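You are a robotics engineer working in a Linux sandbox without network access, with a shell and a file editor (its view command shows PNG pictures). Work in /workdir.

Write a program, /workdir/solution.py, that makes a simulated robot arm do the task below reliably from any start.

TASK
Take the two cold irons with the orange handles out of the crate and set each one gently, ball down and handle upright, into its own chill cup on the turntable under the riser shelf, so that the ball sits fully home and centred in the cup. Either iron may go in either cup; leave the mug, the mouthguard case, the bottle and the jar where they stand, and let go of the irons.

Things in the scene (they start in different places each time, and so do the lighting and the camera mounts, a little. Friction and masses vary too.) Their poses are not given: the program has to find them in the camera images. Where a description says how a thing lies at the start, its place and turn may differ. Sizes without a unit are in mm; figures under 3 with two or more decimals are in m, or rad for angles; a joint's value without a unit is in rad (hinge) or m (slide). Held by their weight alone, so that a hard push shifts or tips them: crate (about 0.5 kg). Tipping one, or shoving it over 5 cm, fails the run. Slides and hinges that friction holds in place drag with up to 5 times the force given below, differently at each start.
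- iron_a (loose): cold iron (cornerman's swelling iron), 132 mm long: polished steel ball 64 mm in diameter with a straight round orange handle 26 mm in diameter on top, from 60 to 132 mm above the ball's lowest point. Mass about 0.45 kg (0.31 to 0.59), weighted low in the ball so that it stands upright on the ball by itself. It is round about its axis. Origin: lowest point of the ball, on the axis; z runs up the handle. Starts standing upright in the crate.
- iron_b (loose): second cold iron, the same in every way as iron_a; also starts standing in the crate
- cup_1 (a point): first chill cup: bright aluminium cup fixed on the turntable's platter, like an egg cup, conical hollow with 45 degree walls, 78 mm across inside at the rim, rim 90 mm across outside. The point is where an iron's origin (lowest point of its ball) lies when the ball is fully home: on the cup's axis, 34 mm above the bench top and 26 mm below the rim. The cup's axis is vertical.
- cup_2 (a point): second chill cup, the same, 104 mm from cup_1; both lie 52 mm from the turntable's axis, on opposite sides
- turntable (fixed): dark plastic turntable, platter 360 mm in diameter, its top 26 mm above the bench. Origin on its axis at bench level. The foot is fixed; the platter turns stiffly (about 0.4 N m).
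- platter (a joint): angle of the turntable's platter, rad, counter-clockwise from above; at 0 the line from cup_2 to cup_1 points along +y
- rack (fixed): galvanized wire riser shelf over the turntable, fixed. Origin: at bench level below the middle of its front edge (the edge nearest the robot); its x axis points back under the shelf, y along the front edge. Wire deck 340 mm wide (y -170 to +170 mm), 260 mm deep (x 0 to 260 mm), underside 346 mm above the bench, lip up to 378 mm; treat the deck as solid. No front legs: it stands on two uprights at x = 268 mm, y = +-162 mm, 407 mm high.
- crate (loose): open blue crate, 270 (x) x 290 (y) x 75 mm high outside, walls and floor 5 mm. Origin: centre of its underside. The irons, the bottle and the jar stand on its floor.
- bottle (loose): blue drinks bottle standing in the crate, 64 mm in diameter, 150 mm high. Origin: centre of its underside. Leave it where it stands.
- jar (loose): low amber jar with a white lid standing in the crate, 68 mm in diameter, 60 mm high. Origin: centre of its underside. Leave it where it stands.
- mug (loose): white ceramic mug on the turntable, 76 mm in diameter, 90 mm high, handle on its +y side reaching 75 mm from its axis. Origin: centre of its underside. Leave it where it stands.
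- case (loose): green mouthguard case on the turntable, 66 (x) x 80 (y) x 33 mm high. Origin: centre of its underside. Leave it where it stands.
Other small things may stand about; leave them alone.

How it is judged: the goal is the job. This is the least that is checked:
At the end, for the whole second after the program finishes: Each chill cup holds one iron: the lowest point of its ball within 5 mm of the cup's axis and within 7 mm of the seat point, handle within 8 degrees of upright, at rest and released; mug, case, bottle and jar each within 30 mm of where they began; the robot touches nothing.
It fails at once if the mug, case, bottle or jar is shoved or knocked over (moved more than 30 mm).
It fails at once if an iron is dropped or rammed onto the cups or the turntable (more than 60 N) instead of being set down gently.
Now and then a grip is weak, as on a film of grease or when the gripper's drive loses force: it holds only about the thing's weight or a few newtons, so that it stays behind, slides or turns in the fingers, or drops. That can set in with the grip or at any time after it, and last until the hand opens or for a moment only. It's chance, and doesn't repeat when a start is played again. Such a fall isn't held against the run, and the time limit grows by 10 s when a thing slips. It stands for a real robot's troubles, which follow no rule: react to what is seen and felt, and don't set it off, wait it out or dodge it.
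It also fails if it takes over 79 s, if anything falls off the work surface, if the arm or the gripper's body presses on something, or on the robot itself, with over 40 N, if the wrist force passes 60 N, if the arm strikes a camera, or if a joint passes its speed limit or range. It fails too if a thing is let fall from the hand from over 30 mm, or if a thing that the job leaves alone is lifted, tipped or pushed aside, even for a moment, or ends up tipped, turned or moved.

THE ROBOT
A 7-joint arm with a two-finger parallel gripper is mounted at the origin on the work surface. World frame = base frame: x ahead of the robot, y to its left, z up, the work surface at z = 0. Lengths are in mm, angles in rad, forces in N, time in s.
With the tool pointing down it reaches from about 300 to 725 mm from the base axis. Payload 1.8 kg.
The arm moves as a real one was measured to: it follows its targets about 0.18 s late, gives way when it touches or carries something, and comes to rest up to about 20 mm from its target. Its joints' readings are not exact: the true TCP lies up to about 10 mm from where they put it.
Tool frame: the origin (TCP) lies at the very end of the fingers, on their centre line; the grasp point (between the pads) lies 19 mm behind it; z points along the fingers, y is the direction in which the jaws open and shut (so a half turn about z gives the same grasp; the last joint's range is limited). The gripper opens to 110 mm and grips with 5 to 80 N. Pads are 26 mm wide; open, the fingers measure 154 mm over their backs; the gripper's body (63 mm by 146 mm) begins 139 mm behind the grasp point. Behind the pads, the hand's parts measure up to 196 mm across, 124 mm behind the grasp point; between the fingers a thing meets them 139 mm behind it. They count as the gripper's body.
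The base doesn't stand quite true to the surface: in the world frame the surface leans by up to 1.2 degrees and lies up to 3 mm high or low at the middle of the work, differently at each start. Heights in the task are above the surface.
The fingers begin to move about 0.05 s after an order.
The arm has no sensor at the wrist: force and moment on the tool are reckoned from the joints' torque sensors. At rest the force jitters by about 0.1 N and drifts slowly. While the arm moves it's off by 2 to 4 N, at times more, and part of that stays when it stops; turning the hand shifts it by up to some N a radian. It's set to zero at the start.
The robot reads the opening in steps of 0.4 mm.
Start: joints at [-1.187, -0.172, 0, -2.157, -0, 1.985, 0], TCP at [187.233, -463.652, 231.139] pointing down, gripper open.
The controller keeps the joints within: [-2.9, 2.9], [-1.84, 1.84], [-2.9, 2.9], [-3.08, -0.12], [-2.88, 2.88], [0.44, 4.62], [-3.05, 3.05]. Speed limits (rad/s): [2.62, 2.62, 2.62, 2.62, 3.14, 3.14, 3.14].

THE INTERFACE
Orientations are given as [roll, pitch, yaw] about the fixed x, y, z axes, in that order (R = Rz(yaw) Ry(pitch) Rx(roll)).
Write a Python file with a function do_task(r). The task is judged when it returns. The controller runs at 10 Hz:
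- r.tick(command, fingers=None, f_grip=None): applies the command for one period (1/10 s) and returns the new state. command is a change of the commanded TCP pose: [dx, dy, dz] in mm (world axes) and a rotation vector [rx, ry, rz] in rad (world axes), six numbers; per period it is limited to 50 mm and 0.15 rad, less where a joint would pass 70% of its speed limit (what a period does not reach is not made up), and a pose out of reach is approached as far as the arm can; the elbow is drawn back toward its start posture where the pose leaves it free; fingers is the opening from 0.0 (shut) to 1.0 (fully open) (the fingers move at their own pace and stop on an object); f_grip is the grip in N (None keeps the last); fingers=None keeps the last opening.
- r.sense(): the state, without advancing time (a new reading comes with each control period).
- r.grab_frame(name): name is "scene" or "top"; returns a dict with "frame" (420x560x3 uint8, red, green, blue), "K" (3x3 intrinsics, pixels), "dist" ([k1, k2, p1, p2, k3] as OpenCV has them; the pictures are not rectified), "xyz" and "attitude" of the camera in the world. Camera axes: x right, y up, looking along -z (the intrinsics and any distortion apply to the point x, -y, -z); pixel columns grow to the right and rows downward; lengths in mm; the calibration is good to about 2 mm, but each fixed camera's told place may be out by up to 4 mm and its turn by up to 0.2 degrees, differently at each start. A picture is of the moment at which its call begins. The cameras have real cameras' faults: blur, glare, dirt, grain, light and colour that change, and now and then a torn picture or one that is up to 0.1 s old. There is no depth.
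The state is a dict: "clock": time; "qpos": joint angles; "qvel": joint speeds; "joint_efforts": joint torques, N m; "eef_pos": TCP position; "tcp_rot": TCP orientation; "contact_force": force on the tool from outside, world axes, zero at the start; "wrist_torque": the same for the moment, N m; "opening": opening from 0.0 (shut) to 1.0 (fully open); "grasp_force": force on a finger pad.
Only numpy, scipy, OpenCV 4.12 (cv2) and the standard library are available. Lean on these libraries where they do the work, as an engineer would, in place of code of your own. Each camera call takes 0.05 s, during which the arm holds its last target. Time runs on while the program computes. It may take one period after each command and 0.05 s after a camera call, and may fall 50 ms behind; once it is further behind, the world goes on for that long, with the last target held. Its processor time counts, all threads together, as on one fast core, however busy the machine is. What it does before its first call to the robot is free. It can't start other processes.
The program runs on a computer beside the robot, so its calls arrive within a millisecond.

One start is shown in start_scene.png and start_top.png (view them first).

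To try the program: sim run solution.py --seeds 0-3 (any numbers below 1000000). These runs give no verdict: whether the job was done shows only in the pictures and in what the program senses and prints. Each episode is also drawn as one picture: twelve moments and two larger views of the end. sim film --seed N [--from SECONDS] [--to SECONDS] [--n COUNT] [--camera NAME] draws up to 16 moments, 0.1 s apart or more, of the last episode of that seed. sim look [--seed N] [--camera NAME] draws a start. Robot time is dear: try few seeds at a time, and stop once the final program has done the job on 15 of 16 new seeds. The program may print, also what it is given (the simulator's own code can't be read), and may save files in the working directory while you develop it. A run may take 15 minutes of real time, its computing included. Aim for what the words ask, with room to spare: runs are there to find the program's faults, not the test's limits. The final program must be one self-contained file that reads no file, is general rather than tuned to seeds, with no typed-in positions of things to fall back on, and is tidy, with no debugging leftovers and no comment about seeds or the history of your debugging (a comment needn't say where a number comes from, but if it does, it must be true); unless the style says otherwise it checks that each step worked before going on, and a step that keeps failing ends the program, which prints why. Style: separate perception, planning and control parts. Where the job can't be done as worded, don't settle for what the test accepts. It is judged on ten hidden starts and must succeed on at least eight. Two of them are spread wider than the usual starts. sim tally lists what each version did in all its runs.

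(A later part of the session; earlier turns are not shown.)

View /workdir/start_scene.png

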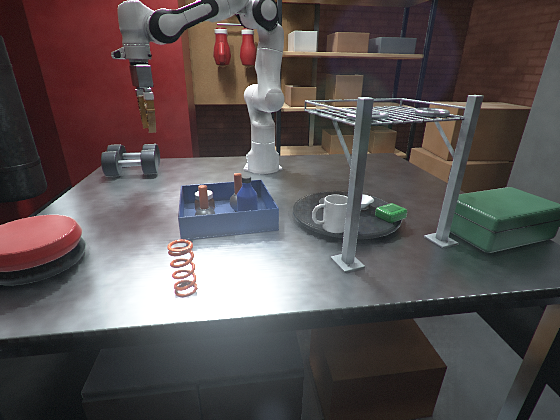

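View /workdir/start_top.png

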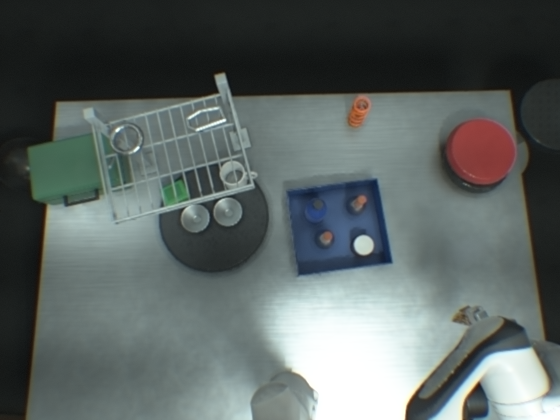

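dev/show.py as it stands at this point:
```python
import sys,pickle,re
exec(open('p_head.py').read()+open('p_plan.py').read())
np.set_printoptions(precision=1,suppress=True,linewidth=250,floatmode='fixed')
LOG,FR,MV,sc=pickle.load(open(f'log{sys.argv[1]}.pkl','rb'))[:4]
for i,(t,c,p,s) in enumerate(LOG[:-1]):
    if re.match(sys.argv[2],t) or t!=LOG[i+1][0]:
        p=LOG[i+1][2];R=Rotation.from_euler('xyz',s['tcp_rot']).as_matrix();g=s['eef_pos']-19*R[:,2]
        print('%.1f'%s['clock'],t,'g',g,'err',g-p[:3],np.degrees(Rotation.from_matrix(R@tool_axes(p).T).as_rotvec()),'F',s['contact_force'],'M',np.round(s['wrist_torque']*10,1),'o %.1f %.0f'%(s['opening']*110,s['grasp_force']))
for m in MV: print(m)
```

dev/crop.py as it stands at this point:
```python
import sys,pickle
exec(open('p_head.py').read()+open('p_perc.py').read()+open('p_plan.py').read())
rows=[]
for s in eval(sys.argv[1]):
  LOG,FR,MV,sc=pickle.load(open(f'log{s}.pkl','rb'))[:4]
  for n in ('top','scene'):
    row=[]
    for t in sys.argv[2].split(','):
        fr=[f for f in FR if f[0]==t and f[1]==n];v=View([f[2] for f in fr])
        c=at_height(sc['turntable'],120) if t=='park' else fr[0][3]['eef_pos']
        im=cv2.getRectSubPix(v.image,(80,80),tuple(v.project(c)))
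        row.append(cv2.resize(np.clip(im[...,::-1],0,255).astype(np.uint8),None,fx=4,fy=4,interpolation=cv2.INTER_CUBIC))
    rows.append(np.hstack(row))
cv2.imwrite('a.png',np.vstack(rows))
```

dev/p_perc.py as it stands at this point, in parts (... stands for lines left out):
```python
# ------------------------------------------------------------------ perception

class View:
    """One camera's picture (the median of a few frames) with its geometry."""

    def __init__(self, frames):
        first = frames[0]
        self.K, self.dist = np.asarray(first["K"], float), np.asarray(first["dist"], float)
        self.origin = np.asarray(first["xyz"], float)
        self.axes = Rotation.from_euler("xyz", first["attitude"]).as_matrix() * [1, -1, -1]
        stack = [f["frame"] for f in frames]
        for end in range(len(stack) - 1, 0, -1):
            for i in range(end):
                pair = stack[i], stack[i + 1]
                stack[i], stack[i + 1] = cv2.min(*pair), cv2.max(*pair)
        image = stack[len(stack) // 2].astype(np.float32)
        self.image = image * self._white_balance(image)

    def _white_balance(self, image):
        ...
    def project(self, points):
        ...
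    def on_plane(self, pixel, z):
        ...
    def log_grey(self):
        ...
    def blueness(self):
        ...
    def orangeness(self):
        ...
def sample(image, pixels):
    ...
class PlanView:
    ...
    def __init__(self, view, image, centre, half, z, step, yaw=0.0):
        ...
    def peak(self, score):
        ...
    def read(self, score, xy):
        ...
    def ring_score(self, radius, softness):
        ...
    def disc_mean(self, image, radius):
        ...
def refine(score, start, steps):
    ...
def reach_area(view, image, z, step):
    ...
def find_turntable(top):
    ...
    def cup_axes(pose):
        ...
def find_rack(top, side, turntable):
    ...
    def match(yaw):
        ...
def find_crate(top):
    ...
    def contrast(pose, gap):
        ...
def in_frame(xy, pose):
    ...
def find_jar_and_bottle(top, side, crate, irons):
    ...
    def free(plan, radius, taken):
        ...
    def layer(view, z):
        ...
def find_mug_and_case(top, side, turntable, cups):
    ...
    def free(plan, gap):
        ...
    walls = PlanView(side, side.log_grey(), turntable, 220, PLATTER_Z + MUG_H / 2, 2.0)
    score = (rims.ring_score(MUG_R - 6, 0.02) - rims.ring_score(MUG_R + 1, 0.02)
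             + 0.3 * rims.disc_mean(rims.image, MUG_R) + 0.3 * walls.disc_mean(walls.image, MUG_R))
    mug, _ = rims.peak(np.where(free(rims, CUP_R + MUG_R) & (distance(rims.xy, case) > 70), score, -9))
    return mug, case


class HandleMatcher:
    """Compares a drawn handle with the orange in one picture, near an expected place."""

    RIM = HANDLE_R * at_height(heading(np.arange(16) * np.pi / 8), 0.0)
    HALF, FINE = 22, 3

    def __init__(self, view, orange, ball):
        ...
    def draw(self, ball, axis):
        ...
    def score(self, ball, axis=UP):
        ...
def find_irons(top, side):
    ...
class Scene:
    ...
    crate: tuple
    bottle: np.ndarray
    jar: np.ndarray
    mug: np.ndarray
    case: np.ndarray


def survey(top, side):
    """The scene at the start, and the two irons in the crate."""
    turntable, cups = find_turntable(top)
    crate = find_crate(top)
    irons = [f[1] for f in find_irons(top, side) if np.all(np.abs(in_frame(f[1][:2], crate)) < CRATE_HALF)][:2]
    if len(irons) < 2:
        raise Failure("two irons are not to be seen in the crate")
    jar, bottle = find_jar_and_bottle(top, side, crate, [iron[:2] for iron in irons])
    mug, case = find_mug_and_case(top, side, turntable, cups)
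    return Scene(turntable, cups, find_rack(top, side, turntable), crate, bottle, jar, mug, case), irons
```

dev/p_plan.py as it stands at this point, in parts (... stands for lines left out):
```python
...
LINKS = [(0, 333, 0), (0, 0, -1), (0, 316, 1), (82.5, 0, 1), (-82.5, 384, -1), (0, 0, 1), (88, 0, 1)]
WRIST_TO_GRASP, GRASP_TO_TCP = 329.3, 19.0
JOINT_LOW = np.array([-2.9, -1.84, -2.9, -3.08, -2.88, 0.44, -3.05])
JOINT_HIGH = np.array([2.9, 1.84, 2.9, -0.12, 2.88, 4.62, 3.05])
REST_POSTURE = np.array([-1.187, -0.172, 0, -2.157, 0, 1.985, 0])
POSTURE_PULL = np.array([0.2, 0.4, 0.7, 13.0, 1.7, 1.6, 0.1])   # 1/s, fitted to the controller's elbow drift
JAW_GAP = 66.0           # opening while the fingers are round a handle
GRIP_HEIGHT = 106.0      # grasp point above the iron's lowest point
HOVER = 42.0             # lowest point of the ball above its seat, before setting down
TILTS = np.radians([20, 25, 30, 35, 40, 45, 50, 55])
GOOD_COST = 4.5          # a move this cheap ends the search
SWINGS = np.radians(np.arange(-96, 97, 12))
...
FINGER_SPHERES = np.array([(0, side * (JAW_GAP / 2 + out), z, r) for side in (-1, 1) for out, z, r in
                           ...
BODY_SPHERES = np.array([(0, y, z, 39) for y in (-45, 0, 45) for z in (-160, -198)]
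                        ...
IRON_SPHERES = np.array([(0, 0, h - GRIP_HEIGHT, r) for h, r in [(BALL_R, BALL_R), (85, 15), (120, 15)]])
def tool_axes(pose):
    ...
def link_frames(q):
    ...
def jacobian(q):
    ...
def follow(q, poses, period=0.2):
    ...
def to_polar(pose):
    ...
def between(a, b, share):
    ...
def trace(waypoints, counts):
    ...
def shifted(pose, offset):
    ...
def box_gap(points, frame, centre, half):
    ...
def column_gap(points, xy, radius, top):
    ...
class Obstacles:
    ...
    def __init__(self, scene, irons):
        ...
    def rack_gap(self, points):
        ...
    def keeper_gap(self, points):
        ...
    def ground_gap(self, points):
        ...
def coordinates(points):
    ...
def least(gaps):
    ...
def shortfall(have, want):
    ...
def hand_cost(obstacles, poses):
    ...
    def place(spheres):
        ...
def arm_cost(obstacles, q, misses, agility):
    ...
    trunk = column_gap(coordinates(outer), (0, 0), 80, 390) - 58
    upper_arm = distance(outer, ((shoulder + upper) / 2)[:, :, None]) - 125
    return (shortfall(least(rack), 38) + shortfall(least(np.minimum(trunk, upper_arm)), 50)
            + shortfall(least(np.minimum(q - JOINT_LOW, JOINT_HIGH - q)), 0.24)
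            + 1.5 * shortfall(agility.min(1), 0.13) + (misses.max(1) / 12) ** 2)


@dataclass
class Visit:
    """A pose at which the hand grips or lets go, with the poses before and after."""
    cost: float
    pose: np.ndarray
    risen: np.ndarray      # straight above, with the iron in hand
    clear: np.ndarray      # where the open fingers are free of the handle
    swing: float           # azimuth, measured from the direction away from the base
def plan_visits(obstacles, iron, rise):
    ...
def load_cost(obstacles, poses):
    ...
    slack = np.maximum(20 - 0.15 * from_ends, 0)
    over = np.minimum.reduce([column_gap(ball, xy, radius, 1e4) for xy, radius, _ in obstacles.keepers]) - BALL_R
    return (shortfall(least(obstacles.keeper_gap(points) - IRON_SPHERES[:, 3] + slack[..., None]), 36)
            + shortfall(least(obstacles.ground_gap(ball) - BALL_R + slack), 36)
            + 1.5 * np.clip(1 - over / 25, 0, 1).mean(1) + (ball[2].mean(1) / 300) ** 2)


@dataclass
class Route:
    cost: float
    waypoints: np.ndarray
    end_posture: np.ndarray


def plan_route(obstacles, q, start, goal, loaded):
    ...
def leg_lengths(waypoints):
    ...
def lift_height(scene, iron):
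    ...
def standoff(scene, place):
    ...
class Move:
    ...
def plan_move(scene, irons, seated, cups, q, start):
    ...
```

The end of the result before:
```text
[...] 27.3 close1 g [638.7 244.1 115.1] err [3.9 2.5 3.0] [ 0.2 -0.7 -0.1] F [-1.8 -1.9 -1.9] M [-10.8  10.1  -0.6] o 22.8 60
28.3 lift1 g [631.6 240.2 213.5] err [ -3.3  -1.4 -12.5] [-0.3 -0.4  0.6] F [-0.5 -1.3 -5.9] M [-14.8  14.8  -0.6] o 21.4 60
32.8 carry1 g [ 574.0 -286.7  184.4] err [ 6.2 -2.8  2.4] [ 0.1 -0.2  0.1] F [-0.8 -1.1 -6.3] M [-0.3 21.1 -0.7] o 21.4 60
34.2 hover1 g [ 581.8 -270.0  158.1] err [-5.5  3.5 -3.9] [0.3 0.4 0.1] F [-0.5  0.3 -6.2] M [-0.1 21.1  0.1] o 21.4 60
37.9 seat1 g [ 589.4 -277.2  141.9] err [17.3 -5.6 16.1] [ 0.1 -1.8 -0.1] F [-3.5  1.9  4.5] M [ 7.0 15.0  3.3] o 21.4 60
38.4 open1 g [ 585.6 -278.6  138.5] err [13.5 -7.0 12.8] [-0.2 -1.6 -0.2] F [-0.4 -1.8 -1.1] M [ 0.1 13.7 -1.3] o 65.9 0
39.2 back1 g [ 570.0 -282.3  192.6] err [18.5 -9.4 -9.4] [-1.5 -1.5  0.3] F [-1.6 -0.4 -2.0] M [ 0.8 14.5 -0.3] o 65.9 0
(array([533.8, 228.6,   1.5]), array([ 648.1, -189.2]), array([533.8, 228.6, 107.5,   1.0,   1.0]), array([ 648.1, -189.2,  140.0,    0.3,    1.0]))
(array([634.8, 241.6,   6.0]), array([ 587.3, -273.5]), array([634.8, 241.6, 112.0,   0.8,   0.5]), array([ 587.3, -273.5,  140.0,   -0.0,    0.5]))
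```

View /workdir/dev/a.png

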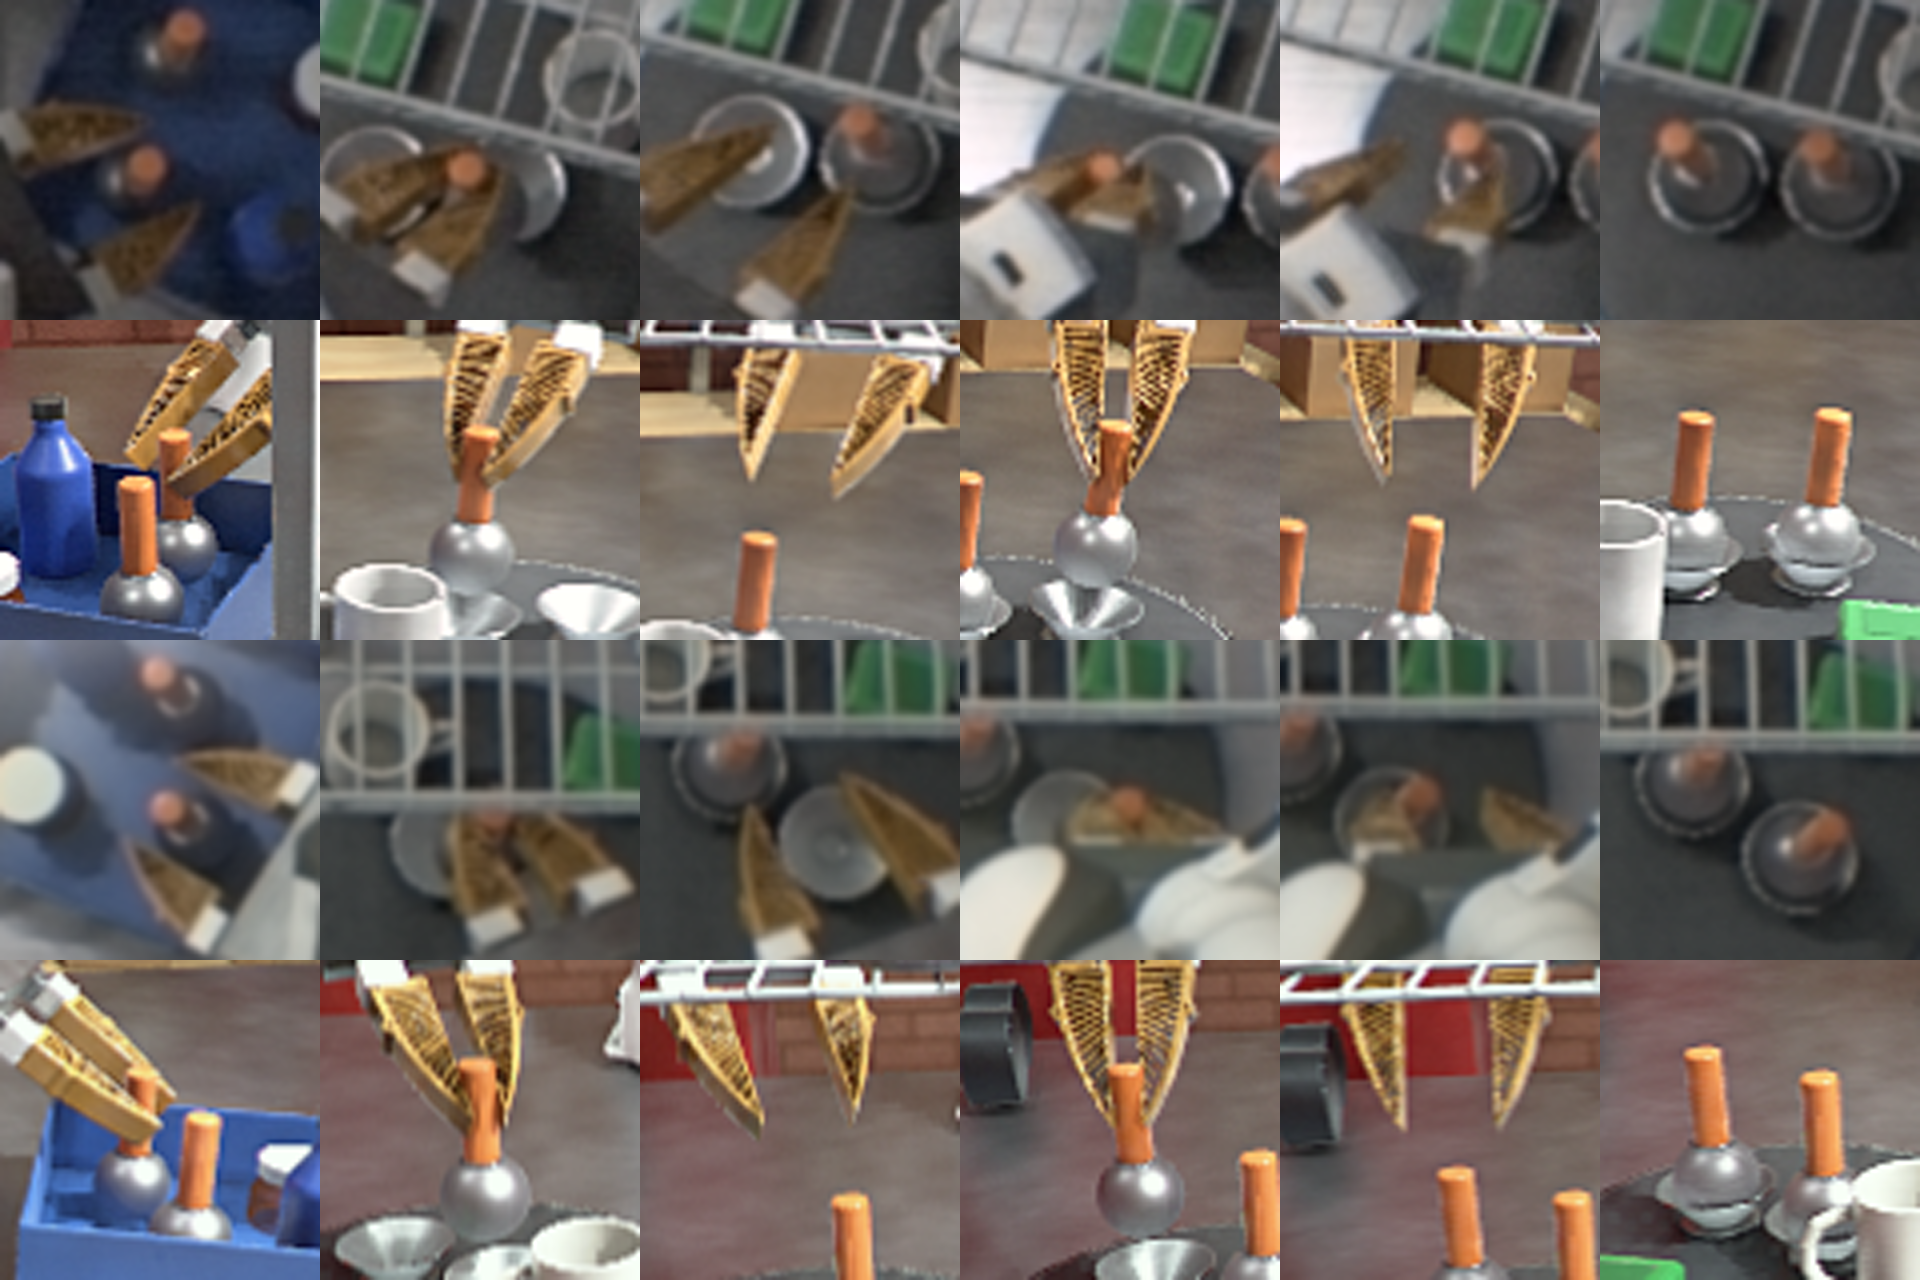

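```bash
cd /workdir/dev; cat > ih.py <<'E'
import sys,pickle
exec(open('p_head.py').read()+open('p_perc.py').read()+open('p_plan.py').read())
np.set_printoptions(precision=1,suppress=True,linewidth=250,floatmode='fixed')
def gp(s): return s['eef_pos']-19*Rotation.from_euler('xyz',s['tcp_rot']).as_matrix()[:,2]
rows=[]
for s in (2,3):
  LOG,FR,MV,sc=pickle.load(open(f'log{s}.pkl','rb'))[:4]
  V=lambda t:[View([f[2] for f in FR if f[0]==t and f[1]==n]) for n in ('top','scene')]
  row=[]
  for k in (0,1):
    vs=V(f'look{k}');g=gp([f for f in FR if f[0]==f'look{k}'][0][3]);b0=g-74*UP
    ms=[HandleMatcher(v,v.orangeness(),b0) for v in vs]
    b,sco=refine(lambda b:ms[0].score(b)+ms[1].score(b),b0,np.array([5,5,5.]))
    seat=gp([l for l in LOG if l[0]==f'seat{k}'][-1][3])
    print(s,k,'seen offset',b-b0,[round(m.score(b),1) for m in ms],'truth',at_height(MV[k][1],140.)-seat)
    row+=[m.patch for m in ms]
    vs=V('park');b0=at_height(MV[k][1],66.);ms=[HandleMatcher(v,v.orangeness(),b0) for v in vs]
    ax=lambda p:np.append(p[:2],1)/np.linalg.norm(np.append(p[:2],1))
    p,_=refine(lambda p:sum(m.score(b0+p[2]*UP,ax(p)) for m in ms),np.zeros(3),np.array([.05,.05,3]))
    print('   lean',np.degrees(p[:2]),p[2],[round(m.score(b0+p[2]*UP,ax(p)),1) for m in ms]);row+=[m.patch for m in ms]
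  rows.append(np.hstack(row))
cv2.imwrite('a.png',cv2.resize(np.vstack(rows)*25,None,fx=5,fy=5,interpolation=cv2.INTER_NEAREST))
for s in range(24):
    d=pickle.load(open(f's{s}.pkl','rb'));sc,ir=survey(View(d['top']),View(d['scene']))
    print(round(distance(sc.cups,sc.mug).min()),end=' ')
E
python3 ih.py; python3 show.py 3 'lift1'| cut -c1-170 | grep lift1
```

View /workdir/dev/a.png

```text
2 0 seen offset [-1.7 -5.5 -3.5] [3.4, 5.7] truth [-4.5 -6.0 -9.1]
   lean [ 0.2 -0.6] 3.9309656424012593 [3.7, 6.8]
2 1 seen offset [-6.9 -5.9 -2.1] [2.8, 5.4] truth [ -7.2  -2.3 -10.1]
   lean [-1.0 -1.5] 6.920493745280482 [4.1, 6.3]
3 0 seen offset [-10.9   4.3  -3.3] [2.2, 5.9] truth [-3.4 -0.3  1.0]
   lean [-6.8  3.2] -3.8209617976760506 [3.3, 5.5]
3 1 seen offset [-0.9  6.8 -4.9] [2.0, 6.1] truth [-2.1  3.7 -1.9]
   lean [-0.5  1.4] -4.1226086760216365 [4.2, 5.8]
91 89 103 96 117 85 141 105 110 113 89 118 144 86 111 150 139 93 120 90 106 104 117 115 27.4 lift1 g [638.7 244.0 115.1] err [ 3.9  2.3 -1.9] [ 0.2 -0.7 -0.1] F [-1.7 -1.7 -2.0] M [-9.8  9.5 -0.5] o 22.4 33
27.5 lift1 g [639.1 243.4 115.4] err [  4.3   1.8 -11.6] [ 0.1 -0.7 -0.2] F [-2.7 -1.2 -4.1] M [-11.0  13.3   0.6] o 23.8 15
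27.6 lift1 g [639.5 243.1 117.3] err [  4.7   1.5 -24.7] [ 0.0 -0.9 -0.1] F [-2.0 -1.3 -5.1] M [-11.2  14.1   0.3] o 23.8 15
27.7 lift1 g [637.8 243.0 120.8] err [  3.0   1.3 -36.2] [-0.1 -0.7  0.4] F [-0.6 -1.5 -8.8] M [-16.2  17.0  -0.5] o 21.4 60
27.8 lift1 g [635.8 241.8 128.2] err [  1.0   0.1 -43.8] [-0.3 -0.3  0.7] F [-1.8 -2.4 -8.8] M [-16.9  17.1  -0.6] o 21.4 60
27.9 lift1 g [634.3 240.3 141.2] err [ -0.5  -1.3 -45.9] [-0.5 -0.1  0.8] F [-1.1 -1.3 -7.8] M [-16.3  16.1  -0.4] o 21.4 60
28.0 lift1 g [633.2 239.4 158.6] err [ -1.6  -2.2 -42.3] [-0.6 -0.1  0.8] F [-2.7 -0.5 -8.3] M [-16.0  17.0   0.6] o 21.4 60
28.1 lift1 g [632.5 239.4 178.2] err [ -2.3  -2.2 -34.3] [-0.5 -0.1  0.7] F [-2.0 -1.0 -7.2] M [-15.5  15.9   0.3] o 21.4 60
28.2 lift1 g [632.1 239.8 197.3] err [ -2.8  -1.8 -24.3] [-0.4 -0.2  0.7] F [-0.9 -1.8 -6.9] M [-15.4  15.4  -0.7] o 21.4 60
28.3 lift1 g [631.6 240.2 213.5] err [ -3.3  -1.4 -12.5] [-0.3 -0.4  0.6] F [-0.5 -1.3 -5.9] M [-14.8  14.8  -0.6] o 21.4 60
[ WARN:0@0.702] global loadsave.cpp:1063 imwrite_ Unsupported depth image for selected encoder is fallbacked to CV_8U.
```

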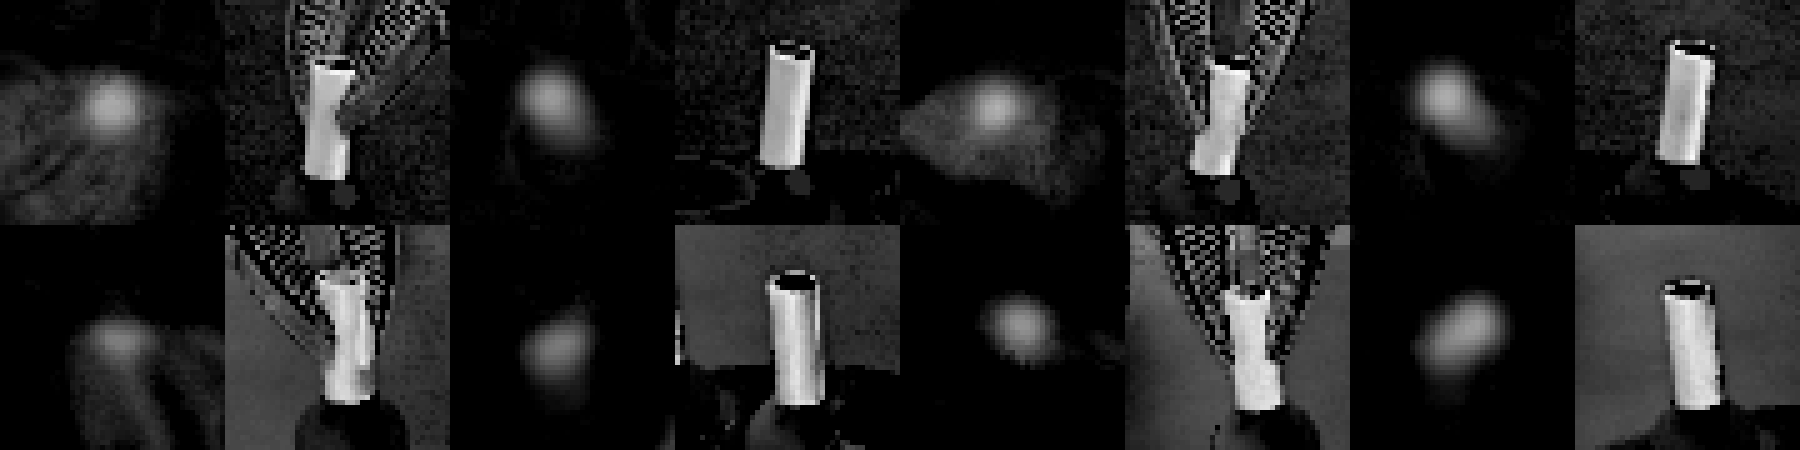

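```bash
cd /workdir/dev; python3 - <<'E'
s=open('p_perc.py').read()
a=s.index("class HandleMatcher");b=s.index("@dataclass\nclass Scene")
s=s[:a]+'''class Sight:
    """The orange in one picture, and which of its pixels the rack's stout parts leave free."""

    def __init__(self, view, rack):
        self.view = view
        self.orange = np.sqrt(view.orangeness() + 8) - np.sqrt(np.float32(8))
        outline = np.array([(DECK_DEPTH, -1), (0, -1), (0, 1), (DECK_DEPTH, 1)]) * [1, DECK_HALF_WIDTH]
        bars = [(at_height(outline, z), 13) for z in (DECK_Z + 4, DECK_LIP_Z - 3)]
        bars += [(np.array([(POST_X, y, 0), (POST_X, y, POST_H)]), 38) for y in (-POST_Y, POST_Y)]
        free = np.ones(self.orange.shape, np.uint8)
        for corners, width in bars:
            points = np.linspace(corners[:-1], corners[1:], 6, axis=1).reshape(-1, 3)
            points[:, :2] = points[:, :2] @ turn2d(rack[1]).T + rack[0]
            pixels = round(width * view.K[0, 0] / ((points.mean(0) - view.origin) @ view.axes[:, 2]))
            cv2.polylines(free, [np.int32(view.project(points) * 16)], False, 0, pixels, cv2.LINE_8, 4)
        self.free = free.astype(np.float32)


class HandleMatcher:
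    """Compares a drawn handle with one picture, near where the ball's centre is expected."""

    RIM = HANDLE_R * at_height(heading(np.arange(16) * np.pi / 8), 0.0)
    SIZE, FINE = 45, 3

    def __init__(self, sight, ball):
        self.view = sight.view
        centre = np.round(self.view.project(ball + 65 * UP))
        self.corner = centre - self.SIZE // 2
        self.patch, self.free = (cv2.getRectSubPix(image, (self.SIZE,) * 2, tuple(centre)).ravel()
                                 for image in (sight.orange, sight.free))
        self.energy = self.free @ (self.patch - np.median(self.patch)) ** 2 + 150

    def _draw(self, ball, axis, heights):
        points = np.vstack([ball + (h - BALL_R) * axis + self.RIM for h in heights])
        pixels = (self.view.project(points) - self.corner + 0.5) * self.FINE - 0.5
        canvas = np.zeros((self.SIZE * self.FINE,) * 2, np.uint8)
        cv2.fillConvexPoly(canvas, cv2.convexHull(np.int32(pixels * 16)), 255, cv2.LINE_8, 4)
        small = cv2.resize(canvas, (self.SIZE,) * 2, interpolation=cv2.INTER_AREA)
        return cv2.GaussianBlur(small.astype(np.float32) / 255, (0, 0), 0.8)

    def fit(self, ball, axis=UP):
        """The share of the patch's orange that a handle explains, with its end face lit on its own."""
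        body, end = (self._draw(ball, axis, h).ravel() for h in ((HANDLE_FOOT, IRON_H), (IRON_H,)))
        parts = np.stack([body, end, np.ones_like(body)]) * self.free
        moments = parts @ self.patch
        levels = np.linalg.solve(parts @ parts.T + np.diag([0.5, 2.0, 1e-3]), moments)
        explained = levels @ moments - moments[2] ** 2 / (self.free.sum() + 1e-3)
        return float(explained / self.energy * np.sign(levels[0] + 0.5 * levels[1]))

    def contrast(self, ball, axis=UP):
        """Orange inside the handle's outline less orange just outside it."""
        body = self._draw(ball, axis, (HANDLE_FOOT, IRON_H))
        weight = (body - 0.9 * cv2.GaussianBlur(body, (0, 0), 2.5)).ravel() * self.free
        return float(weight @ self.patch / max(weight @ body.ravel(), 10.0))


@dataclass
class Iron:
    point: np.ndarray      # lowest point of the ball
    axis: np.ndarray       # up the handle
    evidence: float = 0.0

    @property
    def lean(self):
        return np.arccos(self.axis[2])


def locate_iron(sights, point, spread):
    """An upright iron near the point; spread is how far off each coordinate may well be."""
    start = point + BALL_R * UP
    matchers = [HandleMatcher(sight, start) for sight in sights]
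    ball, _ = refine(lambda b: sum(m.fit(b) for m in matchers) - 0.03 * np.sum(((b - start) / spread) ** 2),
                     start, np.array([4.0, 4.0, -5.0]))
    return Iron(ball - BALL_R * UP, UP, handle_evidence(matchers, ball, UP))


def locate_in_cup(sights, cup):
    """An iron whose ball lies in the cup, with its lean."""
    def posed(p):
        return at_height(cup, CUP_SEAT_Z + BALL_R + p[2]), np.append(p[:2], 1) / np.hypot(np.hypot(*p[:2]), 1)

    def score(p):
        return sum(m.fit(*posed(p)) for m in matchers) - 0.5 * p[:2] @ p[:2] - 0.03 * (p[2] / 8) ** 2

    matchers = [HandleMatcher(sight, posed(np.zeros(3))[0]) for sight in sights]
    leans = [np.zeros(3), *at_height(0.25 * heading(np.arange(6) * np.pi / 3), 0.0)]
    ball, axis = posed(refine(score, max(leans, key=score), np.array([0.05, 0.05, 4.0]))[0])
    return Iron(ball - BALL_R * UP, axis, handle_evidence(matchers, ball, axis))


def handle_evidence(matchers, ball, axis):
    """About 1 for each camera that clearly shows a handle there, and most when both do."""
    above, beside = (np.clip(m.contrast(ball, axis) / full, 0, 1.2) for m, full in zip(matchers, (4.0, 5.5)))
    return 1.3 * above + 0.4 * beside + 0.5 * min(above, beside)


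def find_irons(sights, wanted):
    """Upright irons at the places (x, y) that wanted accepts, the most convincing first."""
    top, orange = sights[0].view, sights[0].orange
    blobs = cv2.GaussianBlur(orange, (0, 0), 2.0) - cv2.GaussianBlur(orange, (0, 0), 7.0)
    rows, columns = np.nonzero((blobs == cv2.dilate(blobs, np.ones((13, 13)))) & (blobs > 0.5))
    pixels = sorted(zip(columns, rows), key=lambda pixel: -blobs[pixel[::-1]])
    found = []
    for pixel in [p for p in pixels if wanted(top.on_plane(p, 110))][:6]:
        guesses = [at_height(top.on_plane(pixel, floor + 105), floor) for floor in (CRATE_WALL, PLATTER_Z)]
        guess = max(guesses, key=lambda g: HandleMatcher(sights[1], g + BALL_R * UP).fit(g + BALL_R * UP) - g[2] / 400)
        found.append(locate_iron(sights, guess, np.array([25, 25, 9])))
    irons = []
    for iron in sorted(found, key=lambda f: -f.evidence):
        if all(distance(iron.point[:2], other.point[:2]) > 50 for other in irons):
            irons.append(iron)
    return irons


def within_reach(xy):
    return xy[0] > 150 and abs(xy[1]) < 520 and 280 < np.linalg.norm(xy) < 830


def in_crate(xy, crate):
    return np.all(np.abs(in_frame(xy, crate)) < CRATE_HALF + 10)


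'''+s[b:]
a=s.index("def survey")
s=s[:a]+'''def survey(top, side):
    """The scene at the start, and the two irons in the crate."""
    turntable, cups = find_turntable(top)
    rack, crate = find_rack(top, side, turntable), find_crate(top)
    irons = find_irons([Sight(top, rack), Sight(side, rack)], lambda xy: in_crate(xy, crate))[:2]
    if len(irons) < 2 or irons[1].evidence < 0.6:
        raise Failure("two irons are not to be seen in the crate")
    jar, bottle = find_jar_and_bottle(top, side, crate, [iron.point[:2] for iron in irons])
    mug, case = find_mug_and_case(top, side, turntable, cups)
    return Scene(turntable, cups, rack, crate, bottle, jar, mug, case), irons


def take_stock(scene, sights):
    """The two irons wherever they are now, each with the index of the cup it is in, or None."""
    stock = [(locate_in_cup(sights, cup), i) for i, cup in enumerate(scene.cups)]
    stock = [(iron, i) for iron, i in stock if iron.evidence > 0.7]
    if len(stock) < 2:
        loose = [iron for iron in find_irons(sights, within_reach) if iron.evidence > 0.9
                 and all(distance(iron.point[:2], scene.cups[i]) > 50 for _, i in stock)]
        stock += [(iron, None) for iron in loose[:2 - len(stock)]]
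    return stock


'''
open('p_perc.py','w').write(s)
E
cat > ih.py <<'E'
import sys,pickle,time
exec(open('p_head.py').read()+open('p_perc.py').read()+open('p_plan.py').read())
np.set_printoptions(precision=1,suppress=True,linewidth=250,floatmode='fixed')
def gp(s): return s['eef_pos']-19*Rotation.from_euler('xyz',s['tcp_rot']).as_matrix()[:,2]
for s in (2,3):
  LOG,FR,MV,sc=pickle.load(open(f'log{s}.pkl','rb'))[:4]
  V=lambda t:[Sight(View([f[2] for f in FR if f[0]==t and f[1]==n]),sc['rack']) for n in ('top','scene')]
  for k in (0,1):
    g=gp([f for f in FR if f[0]==f'look{k}'][0][3]);b0=g-106*UP
    i=locate_iron(V(f'look{k}'),b0,np.array([8,8,20]))
    seat=gp([l for l in LOG if l[0]==f'seat{k}'][-1][3])
    print(s,k,'seen offset',i.point-b0,i.evidence,'truth',at_height(MV[k][1],140.)-seat)
  t=time.process_time();print([(np.degrees(i.axis[:2]),i.point,round(i.evidence,2)) for i,c in take_stock(Scene(**sc),V('park'))],time.process_time()-t)
for s in range(24):
    d=pickle.load(open(f's{s}.pkl','rb'));vs=View(d['top']),View(d['scene']);t=time.process_time();sc,ir=survey(*vs);t=time.process_time()-t
    S=[Sight(v,sc.rack) for v in vs]
    print(s,'%.2f'%t,[(i.point,round(i.evidence,2)) for i in ir],[round(i.evidence,2) for i in find_irons(S,within_reach)],[round(locate_in_cup(S,c).evidence,2) for c in sc.cups])
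E
python3 ih.py | sed 's/array//g;s/np.float64//g'
```

```text
2 0 seen offset [-3.3 -4.3 -3.0] 1.9995530952106821 truth [-4.5 -6.0 -9.1]
2 1 seen offset [-5.7 -3.1 -1.4] 1.7166682286696 truth [ -7.2  -2.3 -10.1]
[(([-1.0, -0.9]), ([616.0, 232.3,  40.9]), (2.31)), (([-1.6,  0.6]), ([608.8, 128.5,  38.6]), (2.03))] 0.06536289000000006
3 0 seen offset [-9.3  3.9 -1.4] 1.2100928669626063 truth [-3.4 -0.3  1.0]
3 1 seen offset [-2.7  4.2 -2.8] 1.433223457769914 truth [-2.1  3.7 -1.9]
[(([-4.8,  2.3]), ([ 648.1, -189.2,   30.9]), (1.81)), (([-0.2,  0.9]), ([ 587.3, -273.5,   31.6]), (2.29))] 0.07255332499999989
0 0.55 [(([ 590.9, -130.5,    7.0]), (2.41)), (([487.4, -19.0,   9.1]), (1.65))] [(2.41), (1.65), (0.29), (0.29), (0.23)] [(0.29), (0.29)]
1 0.60 [(([593.2, 264.9,   0.3]), (2.28)), (([591.8, 145.9,   2.4]), (2.28))] [(2.28), (2.28), (0.88), (0.6), (0.56), (0.17)] [(0.96), (0.62)]
2 0.59 [(([ 585.8, -147.7,    5.5]), (2.57)), (([ 486.6, -118.5,    5.8]), (2.55))] [(2.57), (2.55), (0.49), (0.4), (0.39), (0.23)] [(0.17), (0.15)]
3 0.69 [(([532.6, 227.5,   2.0]), (2.12)), (([634.2, 241.8,   3.9]), (2.01))] [(2.12), (2.01), (0.6), (0.39), (0.31)] [(0.04), (0.11)]
4 0.60 [(([ 456.2, -246.8,   16.8]), (2.23)), (([ 552.3, -313.8,   16.2]), (2.15))] [(2.23), (2.15), (0.55), (0.49), (0.46)] [(0.31), (0.38)]
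5 0.52 [(([567.7, 159.8,   8.6]), (2.46)), (([560.6,  61.1,   7.4]), (2.25))] [(2.46), (2.25), (0.29), (0.18), (0.15), (0.04)] [(0.16), (0.11)]
6 0.60 [(([573.4, -78.6,   7.0]), (2.03)), (([ 485.3, -194.9,    7.5]), (2.01))] [(2.03), (2.01), (0.27)] [(0.02), (0.11)]
7 0.59 [(([645.5, 199.1,  17.0]), (2.44)), (([550.6, 239.8,  -3.9]), (2.27))] [(2.44), (2.27), (0.54), (0.47), (0.41), (0.26)] [(0.05), (0.21)]
8 0.53 [(([ 604.1, -237.8,   -0.1]), (2.17)), (([ 495.3, -170.5,    1.0]), (2.06))] [(2.17), (2.06), (0.43), (0.41), (0.25)] [(0.2), (0.12)]
9 0.56 [(([448.0, 231.6,   5.0]), (2.59)), (([533.4, 279.8,   4.0]), (2.55))] [(2.59), (2.55), (0.95), (0.86), (0.8), (0.63)] [(0.69), (0.83)]
10 0.53 [(([447.6, 154.8,   5.9]), (2.45)), (([462.1,  59.9,   5.1]), (2.04))] [(2.45), (2.04), (0.32), (0.31), (0.17), (0.1)] [(0.28), (0.07)]
11 0.58 [(([679.8, -80.6,  -1.3]), (2.18)), (([ 645.9, -209.6,    0.7]), (2.18))] [(2.18), (2.18), (0.64), (0.33), (0.27)] [(0.24), (0.34)]
12 0.59 [(([547.6, 299.0,   0.8]), (2.64)), (([626.8, 164.5,  -0.3]), (2.22))] [(2.64), (2.22), (0.58), (0.4), (0.29), (0.2)] [(0.43), (0.56)]
13 0.58 [(([552.8, 179.5,   6.5]), (1.88)), (([444.8, 265.9,   8.3]), (1.76))] [(1.88), (1.76), (0.73), (0.53), (0.38), (0.2)] [(0.21), (0.25)]
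14 0.56 [(([517.7, 149.5,   4.2]), (2.64)), (([449.6, 265.7,   2.1]), (2.64))] [(2.64), (2.64), (0.76), (0.33), (0.32), (0.18)] [(0.04), (0.18)]
15 0.64 [(([ 572.4, -172.9,   -0.8]), (2.23)), (([ 521.4, -282.5,   -1.6]), (2.09))] [(2.23), (2.09), (0.51), (0.36), (0.35), (0.32)] [(0.32), (0.4)]
16 0.54 [(([639.0, 121.2,  -0.6]), (2.29)), (([664.1,  27.7,  -0.9]), (2.0))] [(2.29), (2.0), (0.54), (0.34), (0.33), (0.32)] [(0.43), (0.44)]
17 0.54 [(([ 459.0, -308.2,   -1.2]), (2.63)), (([ 354.7, -286.7,    0.2]), (1.86))] [(2.63), (1.86), (0.38), (0.15)] [(0.05), (0.1)]
18 0.54 [(([542.0, -90.6,   1.1]), (2.3)), (([ 611.1, -184.8,    0.5]), (2.28))] [(2.3), (2.28), (0.92), (0.67), (0.28)] [(0.5), (0.64)]
19 0.55 [(([506.7, 190.0,  18.0]), (2.42)), (([612.6,  43.8,   6.7]), (2.22))] [(2.42), (2.22), (0.38), (0.37), (0.25), (0.1)] [(0.14), (0.26)]
20 0.57 [(([600.5, 222.7,   0.8]), (2.44)), (([505.5, 177.7,   1.0]), (2.27))] [(2.44), (2.27), (0.45), (0.39), (0.2), (0.13)] [(0.01), (0.03)]
21 0.53 [(([ 652.6, -250.3,    6.9]), (2.6)), (([ 560.5, -228.6,    7.9]), (2.6))] [(2.6), (2.6), (0.55), (0.34), (0.3)] [(0.32), (0.26)]
22 0.60 [(([479.0, 148.7,   3.5]), (2.64)), (([589.2,  66.7,   3.1]), (2.53))] [(2.64), (2.53), (0.52), (0.34), (0.28), (0.19)] [(0.06), (0.28)]
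23 0.54 [(([ 623.2, -124.7,    9.0]), (2.02)), (([707.5, -80.9,   9.4]), (1.86))] [(2.02), (1.86), (0.49), (0.13), (0.13)] [(0.02), (0.09)]
```

```bash
cd /workdir/dev; cat > ca.py <<'E'
import sys,pickle,time
exec(open('p_head.py').read()+open('p_perc.py').read()+open('p_plan.py').read())
for n in ('top','scene'):
  for s in range(0,24,3):
    v=View(pickle.load(open(f's{s}.pkl','rb'))[n]);r,g,b=cv2.split(v.image)
    hp=lambda x:cv2.GaussianBlur(x,(0,0),1)-cv2.GaussianBlur(x,(0,0),3)
    G=hp(g);Y,X=np.mgrid[:420,:560];gy,gx=np.gradient(G);rad=gx*(X-279.5)+gy*(Y-209.5)
    m=(np.abs(cv2.blur(r-g,(9,9)))<10)&(np.abs(cv2.blur(b-g,(9,9)))<10)
    print(n,s,[np.round(np.linalg.lstsq(np.c_[rad[m],gx[m],gy[m],G[m]],(hp(c)-G)[m],rcond=None)[0],4) for c in (r,b)])
rows=[]
for s,t in ((3,'park'),(3,'look0'),(2,'park')):
  LOG,FR,MV,sc=pickle.load(open(f'log{s}.pkl','rb'))[:4]
  S=Sight(View([f[2] for f in FR if f[0]==t and f[1]=='top']),sc['rack']);c=tuple(np.round(S.view.project(at_height(MV[0][1],130))))
  im=cv2.getRectSubPix(S.view.image,(50,50),c)[...,::-1]*1.5;fr=cv2.getRectSubPix(S.free,(50,50),c)
  im2=im.copy();im2[fr<.5,1]*=.6
  ims=[cv2.resize(np.clip(x,0,255).astype(np.uint8),None,fx=10,fy=10,interpolation=cv2.INTER_NEAREST) for x in (im,im2)]
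  if t=='park':
    for z in (95,166):
      P=(S.view.project(at_height(MV[0][1],z)+HandleMatcher.RIM)-c+25)*10;cv2.polylines(ims[0],[np.int32(P)],True,(0,255,0))
  rows.append(np.vstack(ims))
cv2.imwrite('a.png',np.hstack(rows))
E
python3 ca.py
```

View /workdir/dev/a.png

```text
top 0 [array([-0.0018, -0.04  , -0.0185,  0.0403]), array([ 0.0018,  0.0302,  0.0172, -0.0853])]
top 3 [array([-0.0018,  0.031 , -0.0052, -0.0022]), array([ 0.0018, -0.0266,  0.0113, -0.0911])]
top 6 [array([-0.0015, -0.0377,  0.0093, -0.0705]), array([ 0.0016,  0.0298,  0.0024, -0.0944])]
top 9 [array([-0.0015,  0.0108, -0.0081,  0.0168]), array([ 0.0017, -0.0236,  0.0189, -0.0614])]
top 12 [array([-0.0017,  0.0298, -0.0026, -0.0257]), array([ 0.0018, -0.0269,  0.0071, -0.0517])]
top 15 [array([-0.0017, -0.029 , -0.0084, -0.0002]), array([ 0.0019,  0.0371,  0.0207, -0.0476])]
top 18 [array([-0.0017, -0.0397, -0.0111,  0.0281]), array([ 0.0018,  0.0445,  0.0255, -0.0994])]
top 21 [array([-0.0017, -0.0339, -0.0101, -0.0394]), array([ 0.0018,  0.0298,  0.0074, -0.0475])]
scene 0 [array([ 0.0009,  0.0197,  0.0125, -0.0523]), array([ 0.0008,  0.0199, -0.0091, -0.0805])]
scene 3 [array([ 0.0009, -0.0091,  0.0244, -0.1169]), array([ 0.0011, -0.0035, -0.0032, -0.0256])]
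scene 6 [array([ 0.0009,  0.0073, -0.0116, -0.0361]), array([ 0.0008, -0.0003, -0.029 , -0.071 ])]
scene 9 [array([ 0.0009, -0.032 ,  0.0036, -0.0407]), array([ 0.0007, -0.0289, -0.0171, -0.0285])]
scene 12 [array([0.0011, 0.005 , 0.0028, 0.0047]), array([ 0.0008, -0.0103, -0.0069, -0.0356])]
scene 15 [array([ 0.001 ,  0.0131,  0.0212, -0.0234]), array([ 0.0009, -0.0038, -0.    , -0.0194])]
scene 18 [array([ 0.001 ,  0.0126,  0.0196, -0.0061]), array([ 0.0008,  0.0034, -0.0222, -0.0461])]
scene 21 [array([0.001 , 0.0088, 0.0123, 0.0411]), array([ 0.0009,  0.0051, -0.0006, -0.0932])]
```

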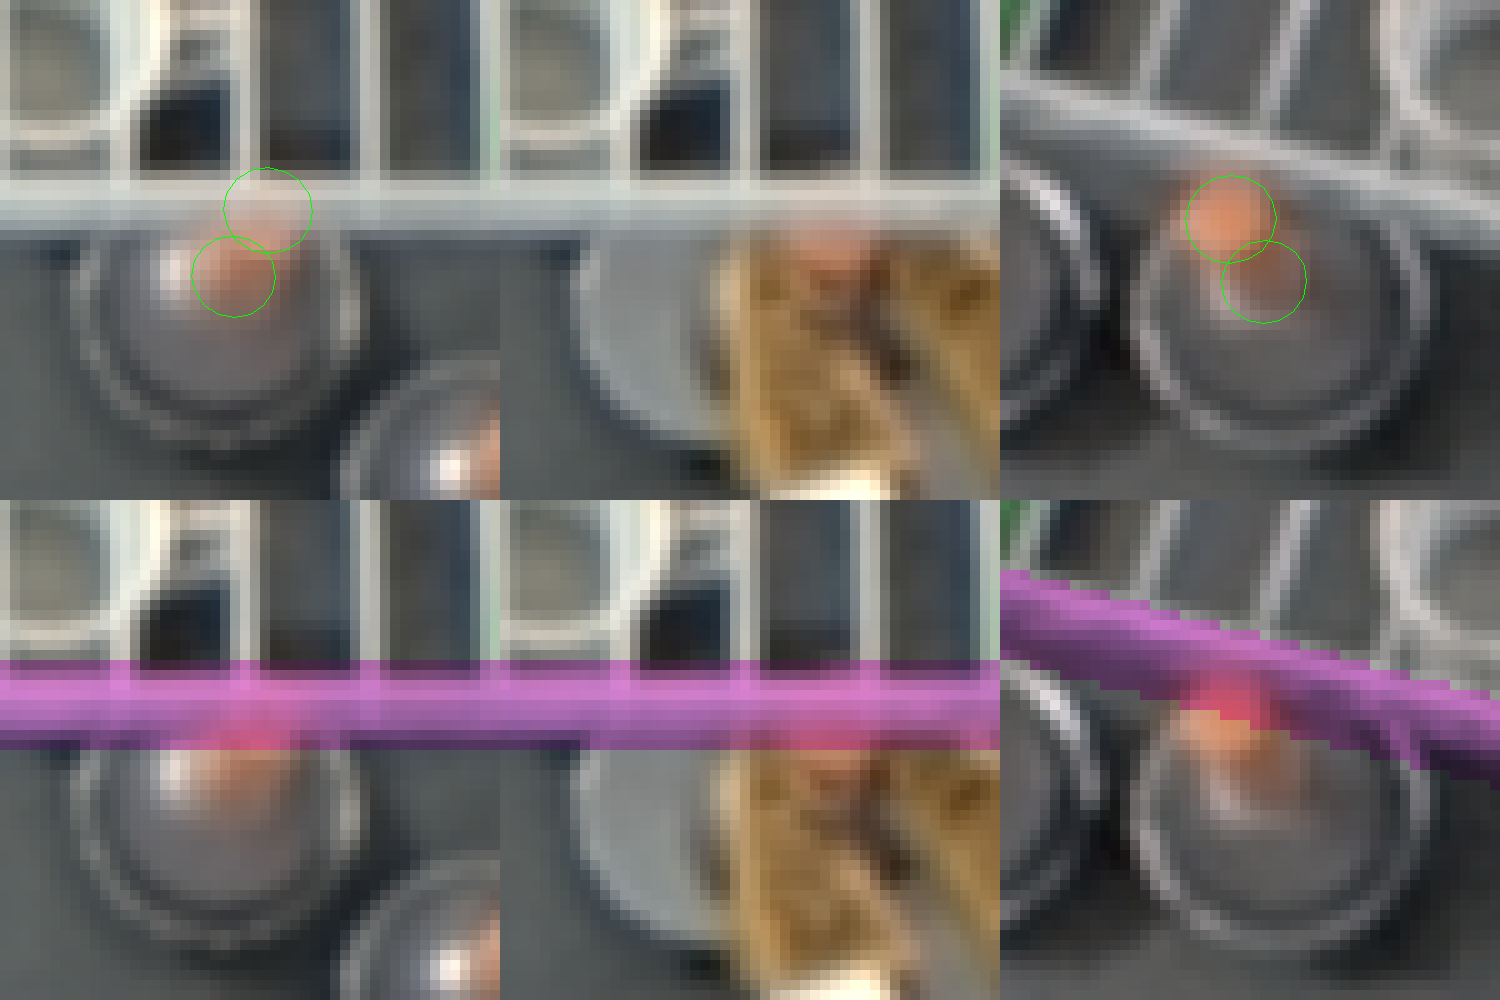

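```bash
cd /workdir/dev; python3 - <<'E'
s=open('p_perc.py').read()
s=s.replace('''class View:
''','''# Per camera, as measured in its pictures: blur of the colours in pixels, and by how much red is drawn too large.
OPTICS = {"top": (1.7, 0.0018), "scene": (0.8, 0.0)}


class View:
''')
s=s.replace('''    def __init__(self, frames):
        first = frames[0]
''','''    def __init__(self, name, frames):
        first = frames[0]
        self.blur, fringe = OPTICS[name]
''')
s=s.replace('''        self.image = image * self''','''        for channel, scale in ((0, 1 - fringe), (2, 1 + fringe)):
            zoom = cv2.getRotationMatrix2D(tuple(self.K[:2, 2]), 0, scale)
            image[..., channel] = cv2.warpAffine(image[..., channel], zoom, image.shape[1::-1],
                                                 borderMode=cv2.BORDER_REPLICATE)
        self.image = image * self''')
s=s.replace('''        small = cv2.resize(canvas, (self.SIZE,) * 2, interpolation=cv2.INTER_AREA)
        return cv2.GaussianBlur(small.astype(np.float32) / 255, (0, 0), 0.8)''','''        small = cv2.resize(canvas, (self.SIZE,) * 2, interpolation=cv2.INTER_AREA)
        return cv2.GaussianBlur(small * self.shown, (0, 0), self.view.blur)''')
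s=s.replace('''        self.energy =''','''        self.shown = (0.3 + 0.7 * self.free.reshape(self.SIZE, -1)) / 255
        self.energy =''')
s=s.replace("cv2.GaussianBlur(body, (0, 0), 2.5)","cv2.GaussianBlur(body, (0, 0), 3.0)").replace("max(weight @ body.ravel(), 10.0)","max(weight @ body.ravel(), 6.0)").replace("(4.0, 5.5)","(5.5, 5.5)")
s=s.replace('''    irons = find_irons([Sight(top, rack), Sight(side, rack)], lambda xy: in_crate(xy, crate))[:2]
''','''    sights = Sight(top, rack), Sight(side, rack)
    irons = find_irons(sights, lambda xy: in_crate(xy, crate))[:2]
''').replace('''    jar, bottle = find_jar_and_bottle(top''','''    floor = np.mean([iron.point[2] for iron in irons])
    irons = [locate_iron(sights, at_height(iron.point[:2], floor), np.array([25, 25, 1.5])) for iron in irons]
    jar, bottle = find_jar_and_bottle(top''')
open('p_perc.py','w').write(s)
s=open('ih.py').read().replace("View([f[2]","View(n,[f[2]").replace("View(d['top']),View(d['scene'])","View('top',d['top']),View('scene',d['scene'])")
open('ih.py','w').write(s)
s=open('crop.py').read().replace("View([f[2]","View(n,[f[2]");open('crop.py','w').write(s)
E
python3 ih.py | sed 's/array//g;s/np.float64//g'
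```

```text
2 0 seen offset [-3.7 -4.5 -3.1] 1.8587806008078838 truth [-4.5 -6.0 -9.1]
2 1 seen offset [-6.6 -2.9 -1.3] 1.6150155500932175 truth [ -7.2  -2.3 -10.1]
[(([-1.4, -1.0]), ([616.0, 232.3,  40.3]), (2.2)), (([-1.1,  0.3]), ([608.8, 128.5,  38.8]), (2.01))] 0.06312498799999999
3 0 seen offset [-9.2  3.9 -1.3] 1.2189169536937365 truth [-3.4 -0.3  1.0]
3 1 seen offset [-3.1  4.9 -2.6] 1.3411583293568006 truth [-2.1  3.7 -1.9]
[(([-3.3,  2.5]), ([ 648.1, -189.2,   31.8]), (1.87)), (([-0.7,  1.4]), ([ 587.3, -273.5,   31.3]), (2.18))] 0.07654934899999999
0 0.54 [(([ 591.2, -130.3,    7.9]), (2.2)), (([487.4, -18.8,   8.1]), (1.51))] [(2.21), (1.5), (0.3), (0.25), (0.23)] [(0.23), (0.25)]
1 0.53 [(([591.6, 145.6,   1.4]), (2.29)), (([593.3, 265.1,   1.5]), (2.26))] [(2.28), (2.27), (0.81), (0.49), (0.45)] [(0.9), (0.49)]
2 0.55 [(([ 486.6, -117.9,    5.5]), (2.4)), (([ 585.0, -147.5,    5.5]), (2.29))] [(2.4), (2.3), (0.43), (0.39), (0.22), (0.16)] [(0.12), (0.11)]
3 0.55 [(([532.5, 227.3,   2.9]), (1.96)), (([634.3, 241.5,   3.1]), (1.83))] [(1.97), (1.82), (0.54), (0.45), (0.35), (0.28)] [(0.04), (0.1)]
4 0.52 [(([ 457.3, -247.0,   13.1]), (2.2)), (([ 553.9, -314.8,   12.9]), (2.1))] [(2.17), (2.09), (0.49), (0.46), (0.45)] [(0.28), (0.34)]
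5 0.54 [(([567.7, 159.4,   7.4]), (2.36)), (([559.8,  61.1,   7.4]), (2.21))] [(2.36), (2.21), (0.26), (0.18), (0.05)] [(0.12), (0.05)]
6 0.57 [(([573.1, -78.7,   6.3]), (1.85)), (([ 484.7, -195.0,    6.6]), (1.81))] [(1.85), (1.81), (0.53)] [(0.11), (0.09)]
7 0.55 [(([644.9, 199.8,   8.7]), (2.19)), (([552.3, 240.2,   8.0]), (1.99))] [(2.13), (2.08), (0.39), (0.34), (0.19)] [(0.04), (0.14)]
8 0.51 [(([ 603.9, -237.3,   -0.4]), (1.95)), (([ 494.6, -170.4,   -0.2]), (1.88))] [(1.95), (1.88), (0.39), (0.16), (0.14)] [(0.12), (0.03)]
9 0.53 [(([448.4, 231.2,   4.8]), (2.49)), (([534.3, 279.0,   4.6]), (2.46))] [(2.51), (2.45), (0.87), (0.76), (0.56)] [(0.51), (0.62)]
10 0.53 [(([447.6, 154.6,   5.3]), (2.44)), (([462.1,  60.3,   5.1]), (2.04))] [(2.44), (2.03), (0.25), (0.24), (0.19)] [(0.17), (0.07)]
11 0.60 [(([ 646.4, -210.2,    0.5]), (2.06)), (([681.1, -81.1,  -0.0]), (2.02))] [(2.05), (2.01), (0.63), (0.26), (0.18)] [(0.21), (0.36)]
12 0.59 [(([548.3, 298.6,  -0.0]), (2.46)), (([626.6, 164.2,  -0.2]), (1.98))] [(2.47), (1.99), (0.52), (0.29), (0.19), (0.1)] [(0.38), (0.41)]
13 0.60 [(([552.8, 179.3,   7.7]), (1.71)), (([444.8, 266.1,   7.9]), (1.64))] [(1.72), (1.63), (0.73), (0.43), (0.36), (0.25)] [(0.26), (0.15)]
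14 0.61 [(([449.8, 265.7,   3.8]), (2.45)), (([517.5, 149.2,   3.9]), (2.39))] [(2.46), (2.4), (0.73), (0.46), (0.29)] [(0.03), (0.02)]
15 0.61 [(([ 571.9, -172.7,   -0.3]), (2.03)), (([ 521.3, -282.1,   -0.2]), (1.89))] [(2.03), (1.89), (0.41), (0.39), (0.27), (0.19)] [(0.22), (0.25)]
16 0.60 [(([641.2, 121.6,  -0.0]), (2.14)), (([665.7,  28.5,  -0.0]), (1.84))] [(2.15), (1.83), (0.48), (0.33), (0.23)] [(0.35), (0.24)]
17 0.55 [(([ 459.2, -308.0,    0.0]), (2.47)), (([ 354.8, -286.9,    0.1]), (1.68))] [(2.49), (1.67), (0.52)] [(0.04), (0.05)]
18 0.59 [(([541.3, -90.4,   0.8]), (2.3)), (([ 611.2, -184.8,    0.7]), (2.28))] [(2.3), (2.28), (0.8), (0.51), (0.29)] [(0.32), (0.47)]
19 0.59 [(([507.1, 189.5,  12.3]), (2.31)), (([611.8,  43.8,  11.9]), (2.0))] [(2.24), (1.99), (0.46), (0.4), (0.29), (0.17)] [(0.1), (0.13)]
20 0.55 [(([600.5, 222.5,   1.1]), (2.35)), (([505.7, 177.7,   1.1]), (2.03))] [(2.35), (2.02), (0.36)] [(0.01), (0.03)]
21 0.59 [(([ 652.8, -251.0,    7.4]), (2.36)), (([ 560.5, -229.6,    7.8]), (2.34))] [(2.37), (2.35), (0.55), (0.27), (0.26), (0.25)] [(0.25), (0.23)]
22 0.58 [(([479.1, 148.9,   3.6]), (2.42)), (([588.6,  67.0,   3.6]), (2.28))] [(2.42), (2.28), (0.48), (0.3)] [(0.05), (0.12)]
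23 0.56 [(([ 621.8, -124.0,    9.0]), (1.84)), (([706.2, -80.4,   9.1]), (1.71))] [(1.84), (1.71), (0.52)] [(0.03), (0.08)]
```

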